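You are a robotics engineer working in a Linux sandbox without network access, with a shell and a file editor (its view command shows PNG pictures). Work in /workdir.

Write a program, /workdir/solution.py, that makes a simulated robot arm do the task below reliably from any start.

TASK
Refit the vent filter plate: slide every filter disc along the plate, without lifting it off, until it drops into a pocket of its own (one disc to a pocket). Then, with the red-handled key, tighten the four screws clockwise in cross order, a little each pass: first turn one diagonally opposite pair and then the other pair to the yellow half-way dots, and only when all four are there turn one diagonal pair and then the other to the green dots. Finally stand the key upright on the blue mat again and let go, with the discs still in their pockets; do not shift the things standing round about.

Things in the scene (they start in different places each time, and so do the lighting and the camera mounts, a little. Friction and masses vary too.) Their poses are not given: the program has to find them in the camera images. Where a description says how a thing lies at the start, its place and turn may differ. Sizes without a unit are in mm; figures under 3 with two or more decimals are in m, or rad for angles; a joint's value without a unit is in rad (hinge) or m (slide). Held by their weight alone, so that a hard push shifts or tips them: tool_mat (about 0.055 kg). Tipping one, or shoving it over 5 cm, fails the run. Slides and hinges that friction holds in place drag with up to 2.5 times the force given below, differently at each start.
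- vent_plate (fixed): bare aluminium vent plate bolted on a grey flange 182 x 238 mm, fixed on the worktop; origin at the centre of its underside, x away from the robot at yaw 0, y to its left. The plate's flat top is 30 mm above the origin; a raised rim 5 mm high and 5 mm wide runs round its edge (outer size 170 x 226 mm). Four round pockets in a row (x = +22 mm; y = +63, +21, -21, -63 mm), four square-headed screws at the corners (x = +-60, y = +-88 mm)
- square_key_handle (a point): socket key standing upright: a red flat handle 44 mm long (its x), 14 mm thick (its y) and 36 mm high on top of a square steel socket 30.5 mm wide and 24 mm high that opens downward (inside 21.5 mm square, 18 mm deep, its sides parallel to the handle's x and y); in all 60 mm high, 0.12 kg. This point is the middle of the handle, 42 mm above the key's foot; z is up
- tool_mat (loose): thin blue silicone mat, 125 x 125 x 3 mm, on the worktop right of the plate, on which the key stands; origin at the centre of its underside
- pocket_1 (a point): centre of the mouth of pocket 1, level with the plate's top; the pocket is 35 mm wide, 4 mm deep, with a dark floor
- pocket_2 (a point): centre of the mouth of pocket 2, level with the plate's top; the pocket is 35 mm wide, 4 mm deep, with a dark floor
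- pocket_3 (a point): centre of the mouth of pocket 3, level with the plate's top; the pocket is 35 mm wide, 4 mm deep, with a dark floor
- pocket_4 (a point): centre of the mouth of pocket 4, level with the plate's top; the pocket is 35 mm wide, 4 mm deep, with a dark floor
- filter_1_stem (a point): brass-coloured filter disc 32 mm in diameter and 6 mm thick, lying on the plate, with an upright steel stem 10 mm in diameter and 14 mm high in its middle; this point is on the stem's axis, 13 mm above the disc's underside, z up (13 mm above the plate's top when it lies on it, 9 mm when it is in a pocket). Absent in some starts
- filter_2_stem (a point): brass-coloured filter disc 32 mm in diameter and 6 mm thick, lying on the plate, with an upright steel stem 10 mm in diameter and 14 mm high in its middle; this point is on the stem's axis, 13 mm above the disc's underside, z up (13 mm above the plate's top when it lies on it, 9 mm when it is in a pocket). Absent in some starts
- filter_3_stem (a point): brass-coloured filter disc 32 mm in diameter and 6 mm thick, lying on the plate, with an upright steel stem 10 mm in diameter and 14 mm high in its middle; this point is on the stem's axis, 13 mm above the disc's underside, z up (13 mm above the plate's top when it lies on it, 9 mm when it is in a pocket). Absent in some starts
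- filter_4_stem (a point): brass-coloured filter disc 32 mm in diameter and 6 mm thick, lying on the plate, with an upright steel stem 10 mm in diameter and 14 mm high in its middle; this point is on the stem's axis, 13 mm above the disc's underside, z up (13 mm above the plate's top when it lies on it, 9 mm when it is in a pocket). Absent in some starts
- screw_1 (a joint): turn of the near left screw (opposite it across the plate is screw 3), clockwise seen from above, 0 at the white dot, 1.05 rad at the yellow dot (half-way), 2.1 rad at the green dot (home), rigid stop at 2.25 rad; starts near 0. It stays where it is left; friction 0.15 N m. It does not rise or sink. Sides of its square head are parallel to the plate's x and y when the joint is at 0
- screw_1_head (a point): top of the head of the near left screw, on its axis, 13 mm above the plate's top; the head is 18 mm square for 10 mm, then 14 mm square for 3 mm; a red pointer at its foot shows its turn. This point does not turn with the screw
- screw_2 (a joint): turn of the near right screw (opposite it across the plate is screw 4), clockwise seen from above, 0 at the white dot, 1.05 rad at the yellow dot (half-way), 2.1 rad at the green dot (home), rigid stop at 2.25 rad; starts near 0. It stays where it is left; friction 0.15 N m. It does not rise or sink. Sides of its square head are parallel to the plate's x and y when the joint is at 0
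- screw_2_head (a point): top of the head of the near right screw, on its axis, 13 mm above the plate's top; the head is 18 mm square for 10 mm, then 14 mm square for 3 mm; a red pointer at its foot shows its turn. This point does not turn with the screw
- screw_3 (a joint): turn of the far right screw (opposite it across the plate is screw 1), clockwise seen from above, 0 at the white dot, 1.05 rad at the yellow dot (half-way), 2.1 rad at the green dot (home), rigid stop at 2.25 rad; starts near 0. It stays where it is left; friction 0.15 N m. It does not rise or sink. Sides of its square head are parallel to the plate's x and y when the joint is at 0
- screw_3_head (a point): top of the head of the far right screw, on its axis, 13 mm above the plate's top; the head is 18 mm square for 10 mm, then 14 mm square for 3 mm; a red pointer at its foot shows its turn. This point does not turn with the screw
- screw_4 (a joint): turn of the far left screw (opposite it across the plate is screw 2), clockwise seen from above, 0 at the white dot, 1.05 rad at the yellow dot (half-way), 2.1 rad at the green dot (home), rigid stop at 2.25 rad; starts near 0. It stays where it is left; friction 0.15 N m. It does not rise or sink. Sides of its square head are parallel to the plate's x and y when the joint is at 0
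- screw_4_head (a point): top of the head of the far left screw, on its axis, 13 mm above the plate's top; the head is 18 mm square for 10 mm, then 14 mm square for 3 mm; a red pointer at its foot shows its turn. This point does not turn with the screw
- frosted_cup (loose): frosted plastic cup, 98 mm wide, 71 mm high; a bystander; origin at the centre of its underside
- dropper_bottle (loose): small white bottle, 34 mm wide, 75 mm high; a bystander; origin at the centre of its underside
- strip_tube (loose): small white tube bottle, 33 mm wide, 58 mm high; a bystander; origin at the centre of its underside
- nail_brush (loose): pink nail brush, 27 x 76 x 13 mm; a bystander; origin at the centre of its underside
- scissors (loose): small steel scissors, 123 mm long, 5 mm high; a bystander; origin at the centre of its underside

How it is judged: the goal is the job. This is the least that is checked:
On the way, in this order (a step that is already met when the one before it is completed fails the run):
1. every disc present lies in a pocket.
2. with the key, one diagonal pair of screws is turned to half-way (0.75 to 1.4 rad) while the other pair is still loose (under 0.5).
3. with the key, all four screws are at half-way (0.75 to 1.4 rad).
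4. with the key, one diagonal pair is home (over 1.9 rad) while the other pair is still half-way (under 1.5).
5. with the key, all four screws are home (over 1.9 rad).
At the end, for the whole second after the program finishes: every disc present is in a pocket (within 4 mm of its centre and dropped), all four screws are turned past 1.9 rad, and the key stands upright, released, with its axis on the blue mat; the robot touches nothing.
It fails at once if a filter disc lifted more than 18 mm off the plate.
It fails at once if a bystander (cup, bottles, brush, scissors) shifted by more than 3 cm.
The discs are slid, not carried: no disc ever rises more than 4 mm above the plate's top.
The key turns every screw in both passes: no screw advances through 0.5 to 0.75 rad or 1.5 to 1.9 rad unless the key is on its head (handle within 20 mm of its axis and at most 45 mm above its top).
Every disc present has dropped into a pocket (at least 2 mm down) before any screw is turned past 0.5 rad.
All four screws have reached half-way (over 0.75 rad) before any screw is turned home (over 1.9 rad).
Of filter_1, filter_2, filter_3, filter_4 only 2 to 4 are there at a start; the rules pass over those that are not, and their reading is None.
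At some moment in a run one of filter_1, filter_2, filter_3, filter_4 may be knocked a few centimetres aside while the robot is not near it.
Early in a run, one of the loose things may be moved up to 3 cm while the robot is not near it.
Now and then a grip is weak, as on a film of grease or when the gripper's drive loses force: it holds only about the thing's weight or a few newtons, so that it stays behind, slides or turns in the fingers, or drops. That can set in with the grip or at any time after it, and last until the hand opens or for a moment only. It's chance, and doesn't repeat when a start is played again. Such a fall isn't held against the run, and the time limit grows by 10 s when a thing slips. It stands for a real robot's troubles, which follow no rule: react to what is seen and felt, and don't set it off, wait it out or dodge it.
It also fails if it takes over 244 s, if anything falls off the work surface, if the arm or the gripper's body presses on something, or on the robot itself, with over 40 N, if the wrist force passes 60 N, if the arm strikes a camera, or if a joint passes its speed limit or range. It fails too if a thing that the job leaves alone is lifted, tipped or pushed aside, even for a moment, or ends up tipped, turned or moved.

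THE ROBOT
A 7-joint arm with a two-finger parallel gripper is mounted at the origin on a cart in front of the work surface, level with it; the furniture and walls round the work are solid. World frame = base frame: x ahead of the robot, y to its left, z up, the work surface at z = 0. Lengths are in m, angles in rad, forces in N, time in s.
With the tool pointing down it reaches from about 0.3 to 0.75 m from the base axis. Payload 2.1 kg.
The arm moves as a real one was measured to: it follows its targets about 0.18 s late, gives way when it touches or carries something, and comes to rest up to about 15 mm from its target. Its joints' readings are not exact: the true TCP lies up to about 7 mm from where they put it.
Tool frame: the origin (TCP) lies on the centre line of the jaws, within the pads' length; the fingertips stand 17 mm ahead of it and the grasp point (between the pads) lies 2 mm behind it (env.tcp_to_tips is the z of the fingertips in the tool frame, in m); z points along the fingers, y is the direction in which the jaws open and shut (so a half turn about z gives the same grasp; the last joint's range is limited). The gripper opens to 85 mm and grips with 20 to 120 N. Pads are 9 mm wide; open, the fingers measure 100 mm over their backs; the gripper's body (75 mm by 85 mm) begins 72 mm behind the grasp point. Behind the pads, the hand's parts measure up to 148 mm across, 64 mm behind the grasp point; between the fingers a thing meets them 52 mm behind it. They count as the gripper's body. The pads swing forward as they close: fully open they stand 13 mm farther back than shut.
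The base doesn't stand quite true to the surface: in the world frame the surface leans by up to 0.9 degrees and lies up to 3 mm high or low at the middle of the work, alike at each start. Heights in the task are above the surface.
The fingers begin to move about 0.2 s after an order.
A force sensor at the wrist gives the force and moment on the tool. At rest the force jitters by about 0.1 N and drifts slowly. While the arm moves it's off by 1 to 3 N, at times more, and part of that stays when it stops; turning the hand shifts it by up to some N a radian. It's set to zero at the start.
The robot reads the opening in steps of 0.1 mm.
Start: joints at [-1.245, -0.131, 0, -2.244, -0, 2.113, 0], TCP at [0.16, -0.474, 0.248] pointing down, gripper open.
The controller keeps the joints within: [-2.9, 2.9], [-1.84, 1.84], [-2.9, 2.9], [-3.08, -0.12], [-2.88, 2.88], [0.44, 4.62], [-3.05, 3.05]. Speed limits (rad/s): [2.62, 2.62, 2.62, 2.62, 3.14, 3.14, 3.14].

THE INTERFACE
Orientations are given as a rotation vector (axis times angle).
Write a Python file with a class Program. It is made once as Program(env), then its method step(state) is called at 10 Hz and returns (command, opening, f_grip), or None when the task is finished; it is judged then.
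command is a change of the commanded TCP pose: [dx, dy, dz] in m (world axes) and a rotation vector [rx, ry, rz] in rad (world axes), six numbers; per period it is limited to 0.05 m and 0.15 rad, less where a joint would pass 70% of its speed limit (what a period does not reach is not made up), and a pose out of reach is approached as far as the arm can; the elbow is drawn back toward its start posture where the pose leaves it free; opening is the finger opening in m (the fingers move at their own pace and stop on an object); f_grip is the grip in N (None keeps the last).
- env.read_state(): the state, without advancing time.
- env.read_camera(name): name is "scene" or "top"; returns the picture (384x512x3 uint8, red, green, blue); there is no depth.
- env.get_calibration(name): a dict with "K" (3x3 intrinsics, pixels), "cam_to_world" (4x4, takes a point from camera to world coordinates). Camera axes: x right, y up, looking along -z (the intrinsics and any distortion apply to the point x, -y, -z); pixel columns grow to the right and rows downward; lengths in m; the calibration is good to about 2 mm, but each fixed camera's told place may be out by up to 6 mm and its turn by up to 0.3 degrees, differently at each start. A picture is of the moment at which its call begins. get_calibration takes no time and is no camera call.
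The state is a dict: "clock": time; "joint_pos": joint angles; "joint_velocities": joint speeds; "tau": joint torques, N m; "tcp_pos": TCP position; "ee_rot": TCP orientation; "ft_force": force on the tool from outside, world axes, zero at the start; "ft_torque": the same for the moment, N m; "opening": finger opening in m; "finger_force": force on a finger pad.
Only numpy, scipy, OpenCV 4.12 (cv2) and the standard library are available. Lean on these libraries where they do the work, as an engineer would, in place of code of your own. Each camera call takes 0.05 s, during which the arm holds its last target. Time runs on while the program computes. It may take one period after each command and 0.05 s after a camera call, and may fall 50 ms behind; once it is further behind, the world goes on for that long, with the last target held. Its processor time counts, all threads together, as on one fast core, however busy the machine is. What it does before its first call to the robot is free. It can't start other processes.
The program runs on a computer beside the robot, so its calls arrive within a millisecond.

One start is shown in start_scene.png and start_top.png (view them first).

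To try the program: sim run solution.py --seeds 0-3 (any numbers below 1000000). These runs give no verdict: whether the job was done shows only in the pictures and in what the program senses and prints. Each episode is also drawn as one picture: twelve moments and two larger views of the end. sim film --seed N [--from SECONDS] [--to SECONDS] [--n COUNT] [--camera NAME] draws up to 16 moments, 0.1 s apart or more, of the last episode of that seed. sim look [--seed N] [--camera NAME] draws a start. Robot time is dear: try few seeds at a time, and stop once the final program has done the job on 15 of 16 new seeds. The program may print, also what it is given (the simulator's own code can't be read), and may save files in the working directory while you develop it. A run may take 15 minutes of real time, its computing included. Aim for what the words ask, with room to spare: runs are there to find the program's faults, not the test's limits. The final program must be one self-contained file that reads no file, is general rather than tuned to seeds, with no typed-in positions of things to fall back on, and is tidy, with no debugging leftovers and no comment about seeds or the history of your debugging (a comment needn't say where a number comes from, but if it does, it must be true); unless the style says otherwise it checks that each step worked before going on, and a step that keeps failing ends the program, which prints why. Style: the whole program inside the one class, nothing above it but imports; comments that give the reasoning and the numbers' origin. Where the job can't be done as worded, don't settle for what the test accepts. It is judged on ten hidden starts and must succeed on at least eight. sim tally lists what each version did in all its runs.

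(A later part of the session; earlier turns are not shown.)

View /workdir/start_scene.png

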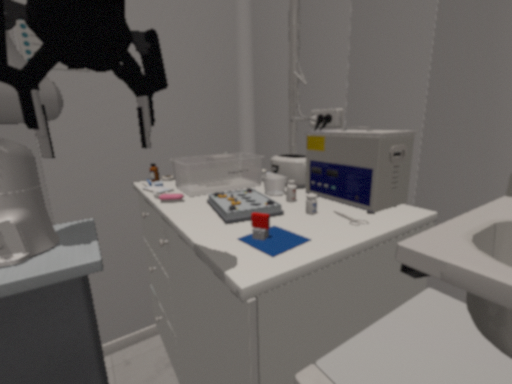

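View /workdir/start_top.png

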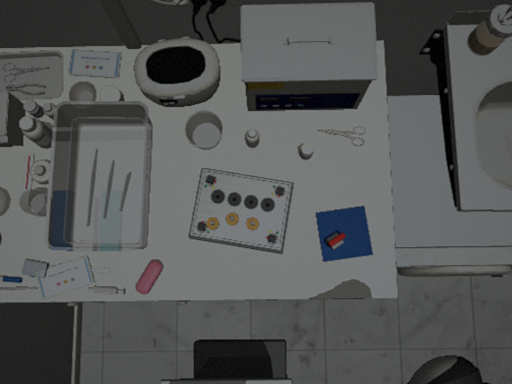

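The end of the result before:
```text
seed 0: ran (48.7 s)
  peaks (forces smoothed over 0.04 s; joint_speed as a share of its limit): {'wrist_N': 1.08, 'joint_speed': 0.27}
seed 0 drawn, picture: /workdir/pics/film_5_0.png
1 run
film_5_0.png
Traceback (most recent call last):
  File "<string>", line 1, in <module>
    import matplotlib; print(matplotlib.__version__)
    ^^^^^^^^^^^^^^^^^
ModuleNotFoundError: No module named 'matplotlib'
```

```bash
cd /workdir; cat > v2.py <<'E'
import pickle,numpy as np,cv2
from scipy.spatial.transform import Rotation as R
np.set_printoptions(precision=1,suppress=True,linewidth=200)
L,I=pickle.load(open('data/p2.pkl','rb'))
for i,l in enumerate(L):
  if i%4==0 or 153<i<166: print('%.1f'%l['clock'],l['cmd']*1e3,(l['tcp_pos']-l['cmd'])*1e3,(R.from_rotvec(l['ee_rot'])*R.from_rotvec(l['cr']).inv()).as_rotvec()*1e3,l['ft_force'])
cv2.imwrite('a.png',np.vstack([np.hstack([i[k] for i in I]) for k in(0,1)])[...,::-1])
E
python3 v2.py
```

View /workdir/a.png

View /workdir/pics/film_5_0.png

```text
0.0 [ 170.2 -465.3  246.7] [-10.   -8.7   2.5] [ -0.1  -0.1 -62.2] [0. 0. 0.]
0.4 [ 210.2 -430.5  236.9] [-25.5 -29.3   7.2] [   8.1    8.  -198.5] [-1.2 -0.2  0.5]
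0.8 [ 250.1 -395.7  227.1] [-23.6 -28.8   6.2] [   9.9   18.8 -201.6] [-1.3  0.2 -0.6]
1.2 [ 290.1 -360.9  217.2] [-24.8 -28.8   6.3] [   2.9   24.3 -199.7] [-0.5  0.7 -0.4]
1.6 [ 330.  -326.1  207.4] [-25.5 -28.4   6.7] [  -3.8   25.9 -198.3] [-1.6  0.5  0.2]
2.0 [ 360. -300.  200.] [-17.8 -17.3   8.3] [ -12.1   21.1 -136.1] [-2.1 -0.8 -0. ]
2.4 [ 360. -300.  200.] [-0.5 -0.1  4.3] [-12.6  20.1 -23.9] [-2.2 -0.7 -0.5]
2.8 [ 360. -300.  200.] [-1.  -0.8  4.4] [-10.8  18.3 -21.1] [-1.9 -0.9 -0.4]
3.2 [ 360. -300.  200.] [-0.6 -0.4  4.6] [ -9.   16.3 -20.6] [-1.9 -1.  -0.3]
3.7 [ 374. -275.  191.] [-14.1 -24.8  13.6] [ -7.   14.5 -19.8] [-2.6 -1.5  0.1]
4.1 [ 402. -225.  173.] [-20.5 -38.4  17.2] [-6.5 14.8 18. ] [-1.8 -1.5 -0.1]
4.5 [ 430. -175.  155.] [-19.9 -37.3  17. ] [-9.1 13.5 22.9] [-2.1 -1.  -0.6]
4.9 [ 458. -125.  137.] [-20.4 -36.5  16.8] [-7.3  9.6 21.2] [-1.7 -1.6  0.3]
5.3 [486. -75. 119.] [-26.  -33.1  14.5] [ 1.5  3.7 14.9] [-1.6 -1.3 -0.6]
5.7 [500. -50. 110.] [-14.3  -7.6   6.8] [ 8.1  1.4 10.9] [-1.7 -0.7  0.3]
6.1 [500. -50. 110.] [-6.4  3.5  1. ] [11.9  4.1  7. ] [-2.  -0.5 -0. ]
6.5 [500. -50. 110.] [-6.1  2.3  1.1] [9.4 3.9 5.6] [-2.1 -0.7 -0.1]
6.9 [500. -50. 110.] [-6.1  2.   1. ] [7.3 4.3 6. ] [-2.3 -0.7  0.1]
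7.3 [500. -50. 110.] [-6.1  1.6  0.9] [5.5 4.6 6.1] [-2.1 -0.7 -0.2]
7.8 [502. -50. 110.] [-8.1  1.4  0.8] [3.7 4.8 6.4] [-1.9 -0.5 -0.2]
8.2 [506. -50. 110.] [-9.2  1.2  2.1] [2.4 1.  7. ] [-2.3 -0.7  0.1]
8.6 [510. -50. 110.] [-8.9  1.1  1.8] [ 2.1 -1.   7.7] [-2.1 -1.1 -0.2]
9.0 [514. -50. 110.] [-8.4  1.   1.6] [ 1.7 -3.5  8.5] [-2.3 -1.2  0.3]
9.4 [518. -50. 110.] [-7.9  0.9  1.5] [ 1.2 -6.1  9.2] [-2.3 -0.9  0.1]
9.8 [522. -50. 110.] [-7.4  0.8  1.3] [ 0.6 -8.6  9.9] [-2.2 -1.   0. ]
10.2 [526. -50. 110.] [-6.9  0.7  1.1] [  0.  -11.3  10.6] [-2.2 -0.7 -0.2]
10.6 [530. -50. 110.] [-6.8  0.5  1.1] [ -0.4 -12.   11.3] [-2.  -0.9  0.1]
11.0 [530. -50. 110.] [-3.7  0.4  0.9] [ -0.9 -11.7  11.7] [-2.  -0.8 -0.2]
11.4 [530. -50. 110.] [-3.6  0.3  0.8] [ -1.6 -11.3  11.8] [-2.4 -0.9 -0.1]
11.8 [528. -50. 110.] [-1.7  0.1  0.8] [ -2.3 -11.2  11.8] [-2.2 -0.8 -0.1]
12.2 [524. -50. 110.] [ 2.  -0.3  0.7] [ -2.9 -10.1  11.3] [-2.  -0.9 -0.1]
12.6 [520. -50. 110.] [ 5.5 -0.7  0.6] [-3.3 -8.6 10.8] [-1.9 -0.6 -0. ]
13.0 [516. -50. 110.] [ 9.1 -1.   0.4] [-3.6 -7.2 10.1] [-1.9 -0.9  0. ]
13.4 [512. -50. 110.] [10.3 -1.2 -1.7] [-3.5 -1.9  9.5] [-2.3 -0.9 -0. ]
13.8 [508. -50. 110.] [11.1 -1.3 -3.9] [-3.3  3.9  8.9] [-2.1 -1.2  0.2]
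14.2 [504. -50. 110.] [10.9 -1.4 -3.9] [-3.5  6.7  8.2] [-2.1 -0.7  0.1]
14.6 [500. -50. 110.] [10.3 -1.4 -3.7] [-3.7  9.5  7.6] [-2.1 -0.9 -0.1]
15.0 [500. -50. 110.] [ 6.9 -1.4 -3.4] [-3.9 11.2  7.1] [-2.1 -1.  -0.2]
15.4 [500. -50. 110.] [ 6.8 -1.4 -3.3] [-4.1 11.3  7.2] [-2.1 -0.9  0. ]
15.6 [500. -50. 110.] [ 6.7 -1.4 -3.3] [-4.1 11.4  7.1] [-2.1 -1.1  0.1]
15.7 [520. -50. 110.] [-13.3  -1.4  -3.3] [-4.1 11.3  7.2] [-2.1 -1.   0.1]
15.8 [520. -50. 110.] [-13.3  -1.4  -3.3] [-4.2 11.3  7.2] [-2.1 -1.  -0. ]
15.9 [520. -50. 110.] [-11.7  -1.   -2.3] [-4.4  8.6  8.2] [-2.1 -0.7 -0.4]
16.0 [520. -50. 110.] [-8.  -0.6  0.3] [-5.1  2.   9.7] [-2.1 -0.8  0.5]
16.1 [520. -50. 110.] [-6.  -0.3  1.8] [-5.5 -1.8 10.5] [-1.8 -0.7  0.2]
16.2 [520. -50. 110.] [-5.4 -0.3  2.1] [-5.6 -2.7 10.7] [-2.1 -0.9 -0.1]
16.3 [520. -50. 110.] [-5.5 -0.3  1.8] [-5.5 -2.2 10.6] [-2.2 -1.  -0.1]
16.4 [520. -50. 110.] [-5.6 -0.3  1.5] [-5.5 -1.7 10.6] [-2.6 -1.   0. ]
16.5 [520. -50. 110.] [-5.7 -0.4  1.4] [-5.4 -1.3 10.5] [-2.2 -0.8 -0.1]
16.6 [520. -50. 110.] [-5.6 -0.4  1.3] [-5.4 -1.3 10.5] [-2.2 -0.9  0. ]
16.7 [520. -50. 110.] [-5.6 -0.4  1.4] [-5.5 -1.4 10.5] [-2.2 -0.8 -0.1]
17.0 [520. -50. 110.] [-5.6 -0.4  1.4] [-5.6 -1.5 10.5] [-2.2 -0.9 -0.1]
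17.4 [500. -50. 110.] [14.4 -0.4  1.4] [-5.6 -1.4 10.5] [-2.3 -0.8 -0.1]
17.8 [500. -50. 110.] [ 6.6 -1.3 -4. ] [-4.6 12.7  7.4] [-2.3 -0.5  0. ]
18.2 [500. -50. 110.] [ 6.8 -1.4 -3.3] [-4.7 11.3  7.4] [-2.  -0.7  0.1]
18.6 [500. -50. 110.] [ 6.8 -1.3 -3.4] [-4.7 11.5  7.5] [-2.1 -0.8  0.2]
19.0 [500. -48. 110.] [ 6.8 -3.4 -3.3] [-4.7 11.4  7.4] [-2.  -0.9  0.2]
19.4 [500. -44. 110.] [ 6.7 -4.9 -3.4] [-4.8 11.7 12.3] [-2.3 -1.1 -0.5]
19.8 [500. -40. 110.] [ 6.6 -5.5 -3.4] [-4.8 11.9 16.9] [-2.2 -0.7  0.1]
20.2 [500. -36. 110.] [ 6.6 -5.7 -3.4] [-4.9 12.1 16.9] [-2.1 -0.9  0.2]
20.6 [500. -32. 110.] [ 6.6 -6.  -3.4] [-4.9 12.3 16.6] [-1.7 -1.  -0. ]
21.0 [500. -28. 110.] [ 6.6 -6.2 -3.4] [-5.1 12.4 16.3] [-2.4 -1.   0.1]
21.4 [500. -24. 110.] [ 6.5 -6.3 -3.4] [-5.1 12.5 16.1] [-2.1 -0.5  0.2]
21.8 [500. -20. 110.] [ 6.5 -6.5 -3.4] [-5.2 12.6 16. ] [-1.9 -0.6 -0. ]
22.2 [500. -20. 110.] [ 6.5 -3.6 -3.3] [-5.3 12.7 15.9] [-2.1 -0.8 -0. ]
22.6 [500. -20. 110.] [ 6.5 -3.5 -3.3] [-5.3 12.7 15.9] [-2.2 -0.7  0. ]
23.0 [500. -22. 110.] [ 6.5 -1.3 -3.4] [-5.3 12.7 16.2] [-2.1 -0.8  0. ]
23.4 [500. -26. 110.] [ 6.5  2.4 -3.4] [-5.4 12.7 15.6] [-2.1 -0.7  0.1]
23.8 [500. -30. 110.] [ 6.4  3.2 -3.4] [-6.  12.8  9.5] [-1.9 -0.8 -0.1]
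24.2 [500. -34. 110.] [ 6.2  4.  -3.4] [-6.7 12.8  3.6] [-1.9 -0.9  0.1]
24.6 [500. -38. 110.] [ 6.   5.  -3.4] [-7.3 12.9 -2.2] [-2.1 -0.5  0.3]
25.0 [500. -42. 110.] [ 5.7  5.4 -3.4] [-7.6 12.9 -9.2] [-2.3 -0.9 -0.1]
25.4 [500. -46. 110.] [ 5.5  5.7 -3.4] [ -7.8  12.9 -16.2] [-2.  -0.7  0.1]
25.8 [500. -50. 110.] [ 5.2  5.9 -3.4] [ -7.9  13.  -19.7] [-2.3 -0.8  0.1]
26.2 [500. -50. 110.] [ 4.9  3.  -3.3] [ -8.   13.  -19.9] [-2.2 -0.9  0.2]
26.6 [500. -50. 110.] [ 4.9  3.  -3.4] [ -8.   13.  -19.9] [-2.1 -0.9  0.2]
27.0 [500. -30. 110.] [  4.9 -17.1  -3.4] [ -7.9  13.1 -19.9] [-2.4 -1.4  0.3]
27.4 [500. -30. 110.] [ 6.  -2.1 -3.4] [-6.1 12.8  8.9] [-2.  -1.  -0.1]
27.8 [500. -30. 110.] [ 6.1 -2.1 -3.4] [-6.1 12.8  8.9] [-2.1 -1.  -0. ]
28.2 [500. -30. 110.] [ 6.1 -2.1 -3.3] [-6.1 12.8  8.9] [-2.1 -0.9 -0.1]
28.6 [500. -50. 110.] [ 6.  17.8 -3.4] [-6.2 12.8  8.6] [-1.9 -0.2 -0.2]
29.0 [500. -50. 110.] [ 4.7  1.1 -3.4] [ -8.   13.1 -19.5] [-1.9 -0.9  0.3]
29.4 [500. -50. 110.] [ 4.7  1.  -3.4] [ -8.   13.1 -19.5] [-2.1 -0.9  0.1]
29.8 [500. -50. 110.] [ 4.7  1.1 -3.4] [ -8.   13.1 -19.5] [-2.2 -0.8  0.1]
30.2 [500. -50. 112.] [ 4.7  1.1 -5.4] [ -8.   13.1 -19.5] [-2.1 -0.8  0. ]
30.6 [500. -50. 116.] [ 5.8  1.  -7. ] [ -8.4   8.4 -19.5] [-1.9 -0.9  0.1]
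31.0 [500. -50. 120.] [ 7.4  0.8 -7.1] [ -8.9   0.9 -19.5] [-2.2 -0.8  0.2]
31.4 [500. -50. 124.] [ 7.9  0.8 -7.6] [ -9.2  -2.6 -19.6] [-2.1 -0.8  0. ]
31.8 [500. -50. 128.] [ 7.4  0.8 -7.6] [ -9.2  -2.8 -19.7] [-1.9 -0.8  0.1]
32.2 [500. -50. 132.] [ 6.8  0.9 -7.8] [ -9.2  -2.9 -19.8] [-2.  -0.8 -0. ]
32.6 [500. -50. 136.] [ 6.1  0.9 -7.9] [ -9.2  -3.1 -19.9] [-2.1 -1.1  0.1]
33.0 [500. -50. 140.] [ 5.4  0.9 -8.1] [ -9.3  -3.2 -20. ] [-2.4 -0.8  0.4]
33.4 [500. -50. 140.] [ 5.   1.  -5.2] [ -9.3  -3.6 -20. ] [-1.9 -0.6  0.1]
33.8 [500. -50. 140.] [ 5.   1.  -5.1] [ -9.3  -3.5 -20. ] [-1.8 -0.6  0. ]
34.2 [500. -50. 138.] [ 5.   1.  -3.2] [ -9.3  -3.5 -20. ] [-1.9 -0.6  0. ]
34.6 [500. -50. 134.] [5.  1.  0.8] [ -9.3  -3.5 -20. ] [-1.9 -0.7  0.1]
35.0 [500. -50. 130.] [4.9 1.  4.8] [ -9.3  -3.4 -20. ] [-1.9 -0.7 -0. ]
35.4 [500. -50. 126.] [3.1 1.1 6.5] [ -8.9   1.7 -20. ] [-2.  -0.9 -0.1]
35.8 [500. -50. 122.] [1.7 1.3 6.8] [ -8.3   8.6 -20. ] [-2.1 -0.9  0. ]
36.2 [500. -50. 118.] [1.7 1.3 6.8] [ -8.3   9.2 -19.9] [-2.1 -0.9  0.3]
36.6 [500. -50. 114.] [1.7 1.3 6.7] [ -8.3   9.2 -19.8] [-2.  -0.5  0.1]
37.0 [500. -50. 110.] [1.8 1.3 6.7] [ -8.2   9.2 -19.7] [-1.7 -0.8  0.3]
37.4 [500. -50. 110.] [1.8 1.3 3.7] [ -8.2   9.4 -19.7] [-1.9 -1.1  0.2]
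37.8 [500. -50. 110.] [1.8 1.3 3.7] [ -8.2   9.3 -19.6] [-2.  -1.   0.2]
38.2 [500. -50. 130.] [  1.8   1.3 -16.4] [ -8.2   9.4 -19.6] [-1.9 -1.2  0.3]
38.6 [500. -50. 130.] [ 4.1  1.1 -4.5] [ -9.3  -4.8 -19.8] [-2.3 -0.8 -0.1]
39.0 [500. -50. 130.] [ 4.   1.1 -4.3] [ -9.3  -4.6 -19.8] [-2.2 -0.7 -0.2]
39.4 [500. -50. 130.] [ 4.   1.1 -4.3] [ -9.3  -4.6 -19.8] [-2.1 -0.7 -0.2]
39.8 [500. -50. 110.] [ 4.   1.1 15.7] [ -9.2  -4.6 -19.8] [-2.3 -0.6 -0.1]
40.2 [500. -50. 110.] [1.  1.4 2.3] [ -8.1  10.3 -19.6] [-1.9 -0.7  0. ]
40.6 [500. -50. 110.] [1.1 1.4 2.1] [ -8.1  10.  -19.6] [-2.1 -0.6  0.2]
41.0 [500. -50. 110.] [1.1 1.4 2.1] [ -8.1  10.  -19.6] [-2.2 -0.6  0.1]
41.4 [500. -50. 110.] [1.1 1.4 2.1] [  -9.     9.3 -189.5] [-2.1 -0.8  0.1]
41.8 [500. -50. 110.] [1.2 2.1 2.1] [  -8.5    8.8 -273.1] [-2.7 -1.5  0.4]
42.2 [500. -50. 110.] [1.3 2.4 2.1] [  -7.1    8.5 -277.7] [-1.7 -1.2  0.1]
42.6 [500. -50. 110.] [1.4 2.7 2.2] [  -5.9    8.4 -278.6] [-2.1 -2.8  0.1]
43.0 [500. -50. 110.] [1.4 2.6 2.2] [ -4.1   8.9 -63.7] [-1.8 -2.9  0.3]
43.4 [500. -50. 110.] [1.3 2.5 2.1] [ -3.9   9.  -26.3] [-1.7 -3.   0.1]
43.8 [500. -50. 110.] [1.3 2.5 2.2] [ -3.9   9.  -24.5] [-2.  -2.8  0.2]
44.2 [500. -50. 110.] [1.3 2.5 2.2] [ -3.9   9.  -24.1] [-1.9 -2.9  0.1]
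44.7 [500. -50. 110.] [1.1 0.2 2.2] [ -3.    9.6 245.5] [-1.7 -3.  -0.4]
45.1 [500. -50. 110.] [ 0.9 -2.1  2.1] [ -4.  10. 270.] [-2.6 -2.9  0.1]
45.5 [500. -50. 110.] [ 0.9 -2.3  2.1] [ -5.6  10.3 272.2] [-2.6 -2.6  0.2]
45.9 [500. -50. 110.] [ 0.8 -2.7  2.1] [ -7.4  10.4 186.5] [-2.2 -1.8 -0.1]
46.3 [500. -50. 110.] [ 0.9 -2.2  2.1] [-8.6  9.8 27.4] [-2.1 -1.  -0.2]
46.7 [500. -50. 110.] [ 0.9 -2.2  2.2] [-8.6  9.7 19.4] [-2.2 -0.8 -0. ]
47.1 [500. -50. 110.] [ 0.9 -2.2  2.1] [-8.6  9.7 18.9] [-2.2 -0.8  0. ]
```

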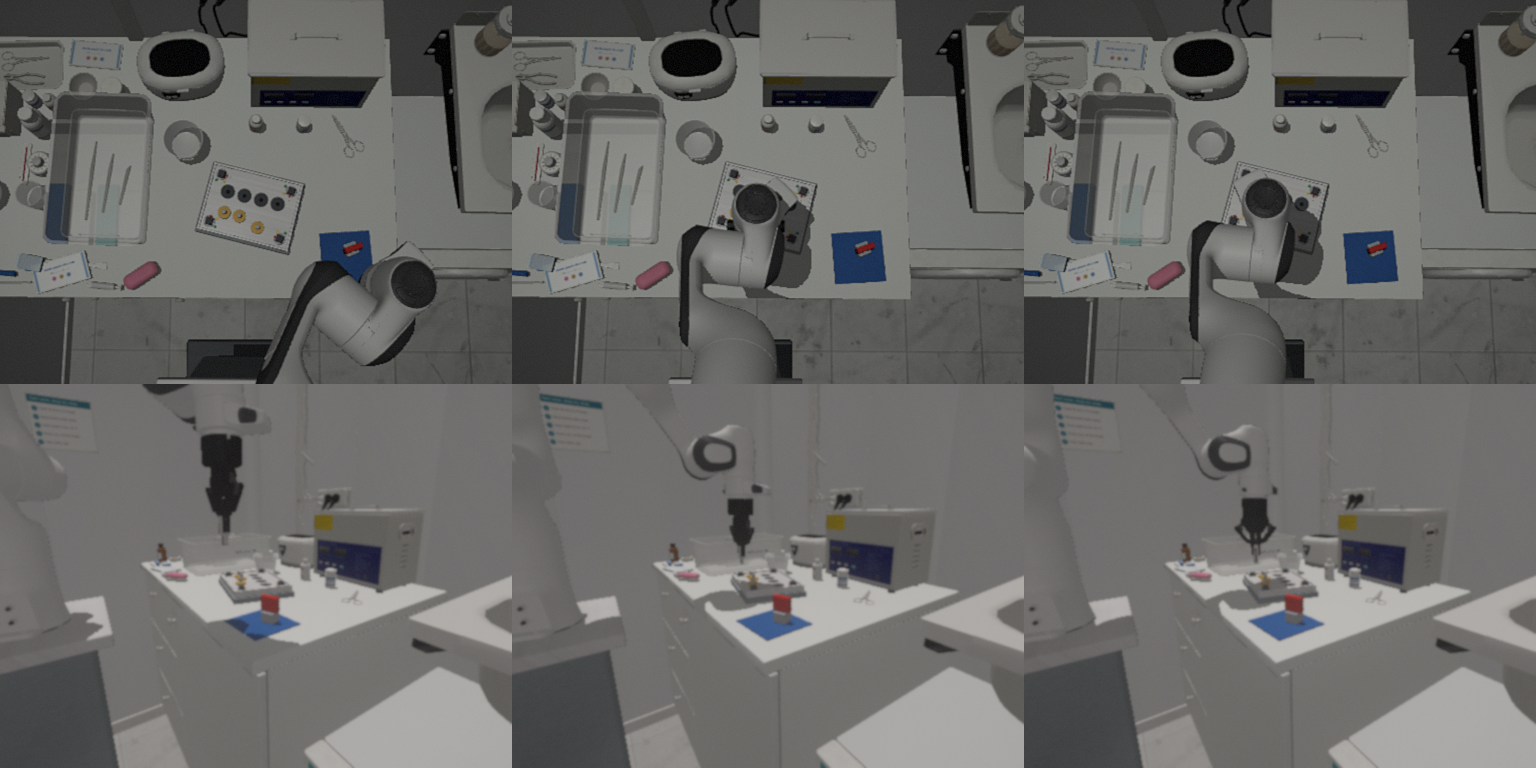

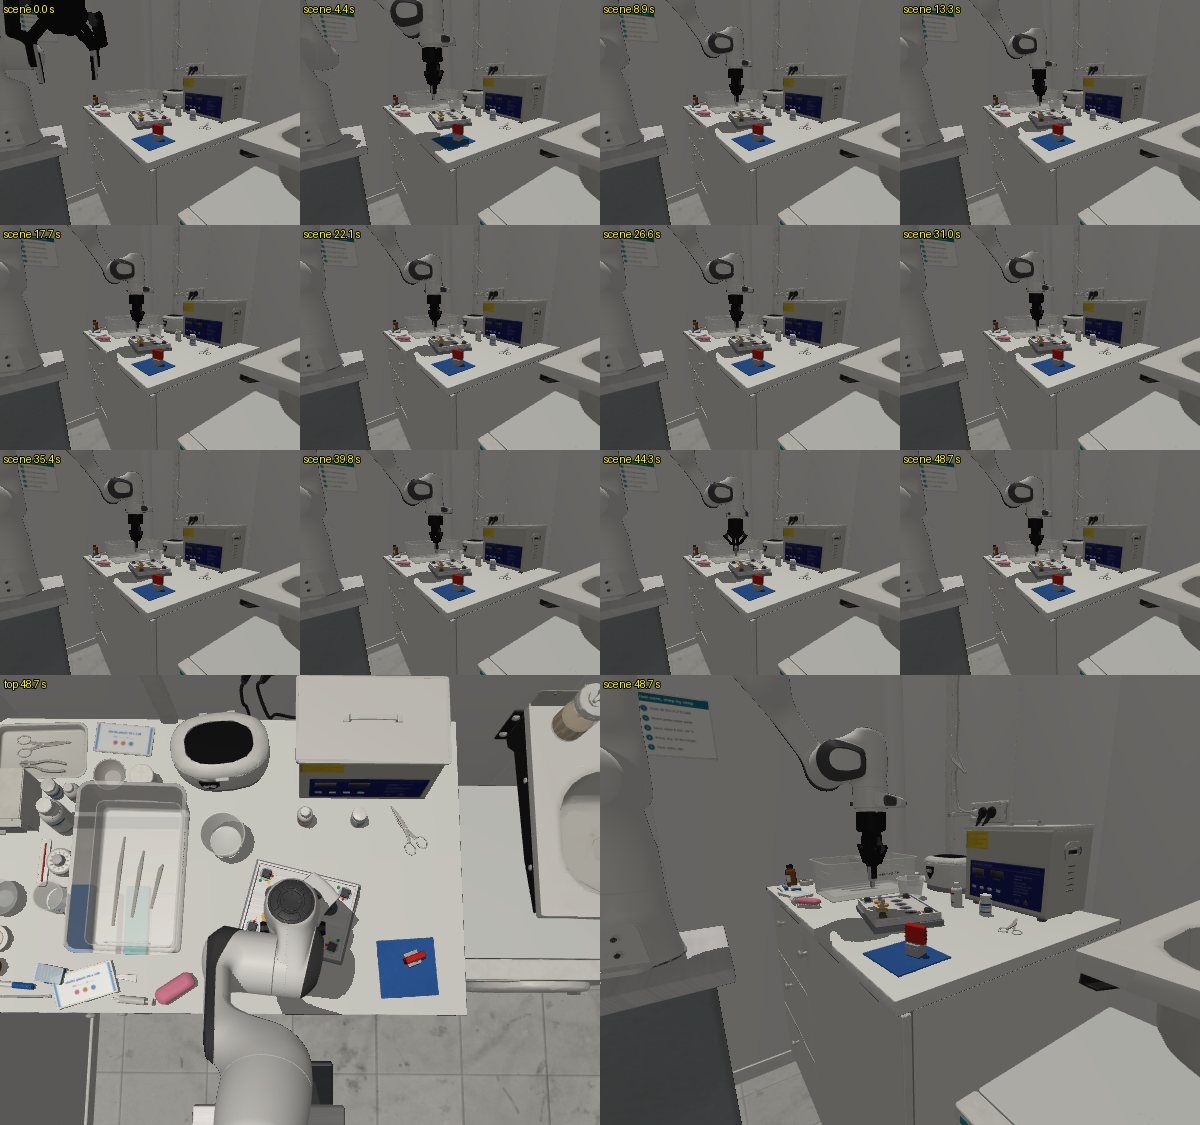

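```bash
cd /workdir; cat > kin.py <<'E'
import numpy as np
from scipy.spatial.transform import Rotation as R
DH=[(0,.333,0),(0,0,-1),(0,.316,1),(.0825,0,1),(-.0825,.384,-1),(0,0,1),(.088,0,1)]
def fk(q):
    T=np.eye(4);o=[];z=[]
    for (a,d,al),t in zip(DH,q):
        A=np.eye(4);A[:3,:3]=R.from_euler('XZ',[al*np.pi/2,t]).as_matrix();A[:3,3]=[a,0,0]+A[:3,2]*d
        T=T@A;o.append(T[:3,3]);z.append(T[:3,2])
    return T,np.array(o),np.array(z)
def jac(q,p):
    T,o,z=fk(q);return np.vstack([np.cross(z,p-o).T,z.T])
E
cat > v3.py <<'E'
import pickle
from kin import *
np.set_printoptions(precision=1,suppress=True,linewidth=200,floatmode='fixed')
L,I=pickle.load(open('data/p2.pkl','rb'))
for i,l in enumerate(L[:-1]):
  q=l['joint_pos'];T,_,_=fk(q)
  if i%200==0: print('tcp',T[:3,:3].T@(l['tcp_pos']-T[:3,3])*1e3)
  if i%5==0 and i>3:
    c=L[i-2]
    e=np.r_[c['cmd']-l['tcp_pos'],(R.from_rotvec(c['cr'])*R.from_rotvec(l['ee_rot']).inv()).as_rotvec()]
    print('%.1f'%l['clock'],' '.join('%6.1f'%x for x in np.linalg.pinv(jac(q,l['tcp_pos']))@e*1e3),' | ',' '.join('%6.1f'%x for x in(L[i+1]['joint_pos']-q)*1e4), 'q3 %.3f'%q[2])
print(L[100]['opening'],L[100]['finger_force'],[round(l['opening']*1e3,1) for l in L[:15]])
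E
python3 v3.py
```

```text
tcp [  0.0  -0.0 281.4]
0.5   11.6  -37.9    2.5  -49.2    7.5   27.9  -66.2  |   178.5  -61.7  101.1 -139.2   -0.2   56.1 -337.5 q3 0.037
1.0   14.7  -34.4   -0.5  -45.3   18.8   29.7  -73.0  |   200.4  -38.4   77.8 -108.8    0.2   72.7 -351.7 q3 0.080
1.5   16.8  -27.5   -2.0  -37.0   27.7   27.4  -75.6  |   217.6   -0.1   67.5  -57.6   10.3   67.1 -344.7 q3 0.117
2.0   16.8    1.0   -1.8  -17.5   27.6   28.0  -75.4  |   218.5   25.9   58.8  -13.1    1.0   57.8 -318.3 q3 0.150
2.5    2.6    1.5   -9.9  -12.4   25.4   21.7  -44.8  |    28.0   -0.2  -39.1   -0.0   -0.0    0.3  -15.7 q3 0.155
3.0    2.4    2.0   -8.5  -12.4   21.3   21.7  -39.7  |    41.3    0.0  -40.8    0.2   -0.1    0.2   -0.2 q3 0.134
3.5    1.8    2.4   -7.7  -12.3   17.5   21.6  -36.8  |    55.7    1.3  -50.2   -0.7   -0.0    1.2    0.0 q3 0.115
4.1   12.6    0.7   13.1  -24.5   21.2   33.2   29.9  |   200.8   43.1  134.8  -89.5   18.5  133.2  291.8 q3 0.135
4.6   11.4    9.8   12.6  -14.8   19.8   31.4   33.1  |   200.8  109.8  106.7   -9.7   -0.0  122.7  311.6 q3 0.195
5.1   10.1   24.8   13.2    6.7    1.2   22.8   41.2  |   220.7  139.7   73.7    0.0    0.0  143.5  311.8 q3 0.243
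5.6   11.8   47.0    8.9   36.5  -32.0   11.3   56.1  |   242.3  225.2   16.0  146.0  -94.2   69.9  329.5 q3 0.269
6.1    1.8   16.6   -3.8   17.1  -24.5    4.2   23.8  |    70.1    0.1  -87.1    6.6    0.1    0.0    0.1 q3 0.256
6.6    1.9   15.8   -2.4   16.1  -18.5    4.2   19.5  |    73.3    0.4  -73.1    0.9   -0.0   -0.1    0.1 q3 0.216
7.1    1.4   15.2   -1.9   15.7  -13.6    4.2   15.9  |    60.9   -0.1  -60.7    0.3    0.2    0.1   -0.1 q3 0.182
7.6    1.0   14.7   -1.5   15.5   -9.4    4.3   13.0  |    79.4    0.1  -78.2    1.0    0.1    0.1    0.1 q3 0.153
8.2    1.1   22.3   -1.3   22.7   -8.0    0.7   12.8  |    43.1   22.8  -41.0   29.3    0.0   -0.0    0.0 q3 0.130
8.7    1.2   21.7   -1.4   24.1   -7.0   -4.0   13.0  |    36.3   25.7  -34.5   32.4    0.1   -0.1   -0.3 q3 0.111
9.2    1.4   21.2   -1.4   25.4   -5.9   -8.9   13.1  |    30.7   25.4  -28.6   31.7   -0.1    0.0   -0.1 q3 0.095
9.7    1.5   20.8   -1.4   26.7   -4.8  -13.9   13.2  |    25.8   25.4  -23.6   32.4    0.4   -0.1   -0.3 q3 0.081
10.2    1.5   20.4   -1.4   28.1   -3.6  -19.0   13.3  |    21.7   25.3  -19.8   32.9   -0.1   -1.7   -0.1 q3 0.070
10.7    1.6   20.3   -1.4   28.7   -2.5  -20.3   13.4  |    18.1   24.0  -16.4   34.7    0.2  -10.6    0.4 q3 0.061
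11.2    1.3   16.7   -1.1   24.4   -0.8  -19.1   12.3  |    13.9    0.0  -13.7    0.6    0.0   -0.3    0.1 q3 0.054
11.7    1.0   16.7   -0.8   24.3    0.8  -19.0   11.2  |    11.2    0.0  -11.1    0.1    0.0   -0.2    0.3 q3 0.047
12.2    0.4    6.7   -0.5   10.2    2.7  -13.8    9.1  |     8.0    0.1   -9.8    0.1    0.1   -3.7    0.2 q3 0.042
12.7   -0.0   -5.7   -0.1   -7.3    4.4   -6.9    7.0  |     6.6    0.1   -8.1    0.1    0.1   -3.8    0.1 q3 0.037
13.2   -0.5  -18.2    0.1  -22.6    5.7   -0.9    5.2  |     4.9   -0.2   -6.7  -15.4   -0.2   -0.4    0.3 q3 0.034
13.7   -0.8  -30.5    0.4  -32.5    6.9    4.3    3.4  |     3.5   -5.3   -5.5  -18.2    0.1    0.1   -0.2 q3 0.030
14.2   -1.1  -33.4    0.5  -36.3    7.8    9.2    1.8  |     2.9  -26.8   -4.7  -32.9    0.1   -0.1    0.0 q3 0.028
14.7   -1.2  -33.2    0.6  -37.2    8.6   13.8    0.3  |     1.9  -24.8   -3.8  -31.6    0.0    0.2   -0.0 q3 0.026
15.2   -1.2  -29.6    0.7  -33.3    8.9   14.6   -0.2  |     2.3   -0.1   -2.3   -0.5   -0.1   -0.2    0.1 q3 0.024
15.7   -1.2  -29.6    0.7  -33.3    9.1   14.6   -0.3  |     2.3   -0.1   -2.0    0.1    0.2   -0.1    0.2 q3 0.023
16.2   -0.5   19.4    0.3   20.9    7.6   -4.9    4.5  |    -0.1    6.7   -0.5    1.6    0.3   -0.0    0.0 q3 0.023
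16.7   -0.4   17.6    0.4   20.6    7.7   -4.9    4.4  |     2.2    0.0   -1.6    0.5   -0.2    0.1   -0.1 q3 0.022
17.2   -0.4   17.6    0.4   20.6    7.9   -4.9    4.3  |     1.8   -0.2   -1.4    0.1    0.3   -0.1    0.1 q3 0.021
17.7   -1.5  -31.7    0.6  -35.1    9.8   14.7   -0.8  |     0.1   -3.0   -1.0  -12.6    0.0    0.1    0.2 q3 0.018
18.2   -1.4  -29.7    0.7  -33.5    9.8   14.6   -0.8  |     0.2   -0.2   -0.1   -0.8   -0.2   -0.4    0.2 q3 0.018
18.7   -1.4  -29.7    0.7  -33.4    9.8   14.6   -0.8  |    -0.0   -0.0   -0.1    0.0    0.1   -0.0    0.0 q3 0.018
19.2    0.1  -30.2    1.6  -33.9    9.7   14.8    3.2  |    16.3   -1.5    0.2   -2.0   -0.0   -0.2    0.0 q3 0.018
19.7    1.5  -30.2    1.8  -34.0    9.8   15.2   12.2  |    17.2   -2.2    0.1   -2.6   -0.1    0.1   13.6 q3 0.018
tcp [  0.0  -0.0 281.4]
20.2    2.0  -30.2    2.1  -34.1    9.8   15.5   13.5  |    18.4   -1.8   -0.0   -2.5   -0.1   -0.1   19.3 q3 0.018
20.7    2.4  -30.2    2.4  -34.2    9.8   15.8   13.9  |    18.8   -1.6   -0.0   -2.0   -0.3    0.2   19.3 q3 0.018
21.2    2.7  -30.2    2.7  -34.2    9.8   16.1   14.2  |    18.6   -1.4    0.1   -1.8    0.1   -0.1   19.5 q3 0.018
21.7    2.9  -30.3    3.0  -34.3    9.7   16.3   14.4  |    19.2   -1.4   -0.0   -1.5   -0.1    0.2   19.4 q3 0.018
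22.2    2.0  -30.1    2.3  -34.2    9.9   16.4   12.7  |     0.6   -0.3   -0.3   -0.2   -0.1    0.2    1.0 q3 0.018
22.7    1.9  -30.1    2.2  -34.1    9.9   16.4   12.5  |     1.4    0.3    0.1    0.1    0.0   -0.0    0.5 q3 0.018
23.2   -0.5  -29.8    0.3  -33.8   10.1   16.4    8.3  |     0.0   -0.1   -0.3    0.3   -0.1   -0.1    0.1 q3 0.018
23.7   -3.6  -29.3   -1.3  -33.0   10.9   16.2   -2.2  |     0.0    0.1  -15.9    0.1   -0.0   -0.2   -0.0 q3 0.013
24.2   -5.6  -28.6   -1.7  -32.1   11.9   16.0  -12.8  |     0.0    0.1  -14.6   -0.0    0.2   -0.2   -0.3 q3 0.005
24.7   -7.5  -27.8   -2.2  -31.0   12.8   15.8  -23.3  |    -9.7    0.0   -7.7   -0.1    0.0    0.0    0.0 q3 -0.001
25.2   -8.7  -26.8   -2.0  -29.7   13.1   15.5  -33.5  |   -12.8   -0.1   -5.0   -0.1    0.0   -0.2    0.2 q3 -0.004
25.7   -9.7  -25.7   -1.9  -28.2   13.3   15.1  -41.4  |   -14.7    0.0   -4.9   -0.4   -0.2    0.2  -17.6 q3 -0.007
26.2   -8.7  -25.0   -1.1  -27.2   13.4   14.8  -40.1  |    -0.2   -0.1   -0.1   -0.1    0.2    0.1   -0.9 q3 -0.008
26.7   -8.6  -25.0   -1.1  -27.2   13.4   14.8  -40.0  |    -0.7    0.2    0.1   -0.2   -0.2    0.1   -0.4 q3 -0.008
27.2    4.1  -28.9    6.0  -32.5   10.9   16.0    1.3  |    40.8    0.3   36.5   -0.2    0.1   -0.0    0.1 q3 0.005
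27.7   -0.5  -28.9    1.4  -32.4   11.0   16.0    1.3  |    -0.1   -0.2    0.1    0.2    0.0   -0.0    0.2 q3 0.009
28.2   -0.5  -28.8    1.4  -32.4   11.0   16.0    1.3  |    -0.3    0.1   -0.1    0.0   -0.0    0.1    0.2 q3 0.009
28.7  -18.9  -25.5  -11.3  -27.9   13.5   15.1  -39.8  |   -64.5   -0.2  -75.7    0.1   -0.2    0.1  -15.7 q3 0.003
29.2   -6.5  -25.0    0.5  -27.1   13.3   14.8  -35.9  |    -0.1   -0.3    0.2    0.2   -0.1    0.1   -0.2 q3 -0.009
29.7   -6.5  -24.9    0.5  -27.1   13.3   14.7  -35.9  |    -0.2    0.2    0.4   -0.1   -0.1   -0.2    0.1 q3 -0.009
30.2   -6.5  -25.0    0.5  -27.1   13.3   14.8  -35.8  |    -0.3   -2.0   -0.4   -0.3    0.1    0.2   -0.0 q3 -0.009
30.7   -6.4  -28.4    0.3  -24.6   13.6    2.1  -36.1  |    -0.1  -19.5    0.1   -0.3   -0.1    0.1    0.0 q3 -0.009
31.2   -6.1  -29.4    0.1  -21.9   13.9  -10.1  -36.4  |    -0.2  -20.3    0.1   -0.3    0.2  -15.9    0.4 q3 -0.009
31.7   -5.7  -28.0   -0.3  -19.0   13.8  -12.3  -36.4  |     0.4  -23.2    0.2    0.2    0.1  -22.9   -0.1 q3 -0.009
32.2   -5.3  -26.3   -0.7  -15.8   13.7  -13.9  -36.3  |     0.0  -22.8    0.0    0.2   -0.1  -22.6   -0.1 q3 -0.009
32.7   -5.0  -24.5   -1.1  -12.5   13.7  -15.6  -36.3  |     0.1  -22.7   -0.1   -0.0    0.1  -22.2   -0.1 q3 -0.009
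33.2   -4.6  -22.6   -1.4   -9.0   13.6  -17.4  -36.2  |    -0.3  -17.2   -0.1   -0.5   -0.2  -15.0   -0.0 q3 -0.009
33.7   -4.5  -20.0   -1.5   -8.9   13.6  -15.2  -36.2  |     0.3   -0.3   -0.1   -0.0    0.3   -0.1   -0.1 q3 -0.009
34.2   -4.5  -20.0   -1.5   -8.9   13.5  -15.2  -36.2  |     0.1    0.1   -0.3    0.2   -0.1    0.1    0.2 q3 -0.009
34.7   -4.6  -10.7   -1.5  -12.3   13.5   -2.4  -36.1  |     0.1    0.2   -0.0   -0.1   -0.1   -0.1    0.1 q3 -0.009
35.2   -4.6   -1.5   -1.6  -14.0   13.4   10.4  -36.0  |     0.3    8.5    0.0   -6.6    0.1    0.0   -0.0 q3 -0.009
35.7   -4.8    0.3   -1.3  -16.0   13.1   23.2  -35.7  |    -0.0   18.5   -0.0   -0.4    0.1    6.6   -0.1 q3 -0.009
36.2   -5.1    0.3   -1.0  -17.1   13.2   26.1  -35.7  |    -0.0   20.0    0.3   -6.2    0.2   25.7   -0.3 q3 -0.009
36.7   -5.5    0.4   -0.7  -17.0   13.3   26.1  -35.8  |    -0.2   20.0   -0.2   -5.2   -0.2   25.3    0.1 q3 -0.009
37.2   -5.8    0.6   -0.4  -16.9   13.4   26.2  -35.9  |     0.0   15.9   -0.1   -2.2   -0.4   16.4   -0.1 q3 -0.009
37.7   -5.9   -1.7   -0.3  -16.7   13.4   23.8  -35.9  |    -0.3   -0.1   -0.1    0.1    0.1    0.2   -0.1 q3 -0.009
38.2   -5.9   -1.8   -0.3  -16.7   13.4   23.8  -35.9  |    -0.1  -34.9    0.0    0.1   -0.1   -3.0    0.1 q3 -0.009
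38.7   -5.0  -15.4   -1.0   -5.4   13.8  -15.5  -36.5  |     0.1    0.1    0.2    0.1   -0.1   -2.6   -0.2 q3 -0.009
39.2   -5.0  -15.4   -1.0   -5.4   13.8  -15.2  -36.5  |     0.2    0.2   -0.2   -0.1    0.1   -0.1   -0.1 q3 -0.009
39.7   -5.0  -15.4   -1.0   -5.3   13.9  -15.2  -36.4  |    -0.1    0.2    0.1    0.2    0.4   -0.1   -0.1 q3 -0.009
tcp [  0.0  -0.0 281.4]
40.2   -5.9   -2.6   -0.2  -13.8   13.4   21.0  -35.9  |     0.0    6.5    0.1   -0.2    0.2    5.5    0.0 q3 -0.009
40.7   -5.9   -3.2   -0.2  -13.8   13.4   20.1  -35.9  |     0.2    0.2    0.3    0.4   -0.1    0.2    0.2 q3 -0.009
41.2   -5.9   -3.2   -0.2  -13.8   13.4   20.1  -35.9  |    -0.1   -0.1    0.1   -0.2   -0.1   -0.2   -0.0 q3 -0.009
41.7  -10.2   -3.4    3.1  -14.2   11.6   20.5 -110.9  |   -35.3   -0.3   36.8   -0.2   -0.0    1.2 -818.4 q3 -0.003
42.2  -10.4   -3.3    3.3  -14.1    9.0   20.0 -118.4  |   -34.4    0.3   34.5   -0.1    0.2    0.3 -863.5 q3 0.015
42.7  -10.4   -3.3    3.0  -14.0    6.7   19.7 -117.9  |   -28.3   -0.0   28.5   -0.1   -0.3   -0.1 -864.9 q3 0.031
43.2   -6.2   -3.2   -0.5  -13.8    6.9   19.5  -44.8  |     0.2    0.0   -0.0    0.1   -0.2    0.2  -44.8 q3 0.037
43.7   -5.8   -3.2   -0.9  -13.8    7.0   19.4  -36.6  |    -0.1   -0.2   -0.2   -0.2   -0.0   -0.1   -1.3 q3 0.037
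44.2   -5.8   -3.2   -1.0  -13.8    7.0   19.4  -36.2  |    -0.1   -0.1   -0.2    0.1    0.0    0.0   -0.4 q3 0.037
44.8    3.3   -3.0   -3.5  -13.4    9.2   19.0   78.5  |    13.3    0.0  -28.4   -0.2    0.1   -0.1  789.2 q3 0.031
45.3    4.4   -3.0   -3.2  -13.3   12.0   18.8   90.4  |    42.3    0.1  -42.6   -0.1    0.0    0.0  863.2 q3 0.011
45.8    4.4   -2.9   -2.8  -13.2   14.7   18.7   90.0  |    35.3   -0.1  -35.8   -0.1   -0.1   -0.1  864.1 q3 -0.009
46.3    0.2   -3.1    0.6  -13.5   14.9   19.1   16.8  |    -0.2    0.1   -0.1    0.1   -0.2    0.1   44.5 q3 -0.017
46.8   -0.2   -3.1    1.0  -13.6   14.7   19.2    8.8  |     0.2    0.1    0.0    0.0    0.0   -0.1    1.5 q3 -0.017
47.3   -0.3   -3.1    1.0  -13.6   14.7   19.2    8.4  |    -0.2   -0.1   -0.3    0.2   -0.2    0.1    0.2 q3 -0.017
0.0 0.0 [85.4, 85.4, 85.4, 72.0, 57.1, 42.0, 27.0, 11.9, 0.1, 0.0, 0.0, 0.0, 0.0, 0.0, 0.0]
```

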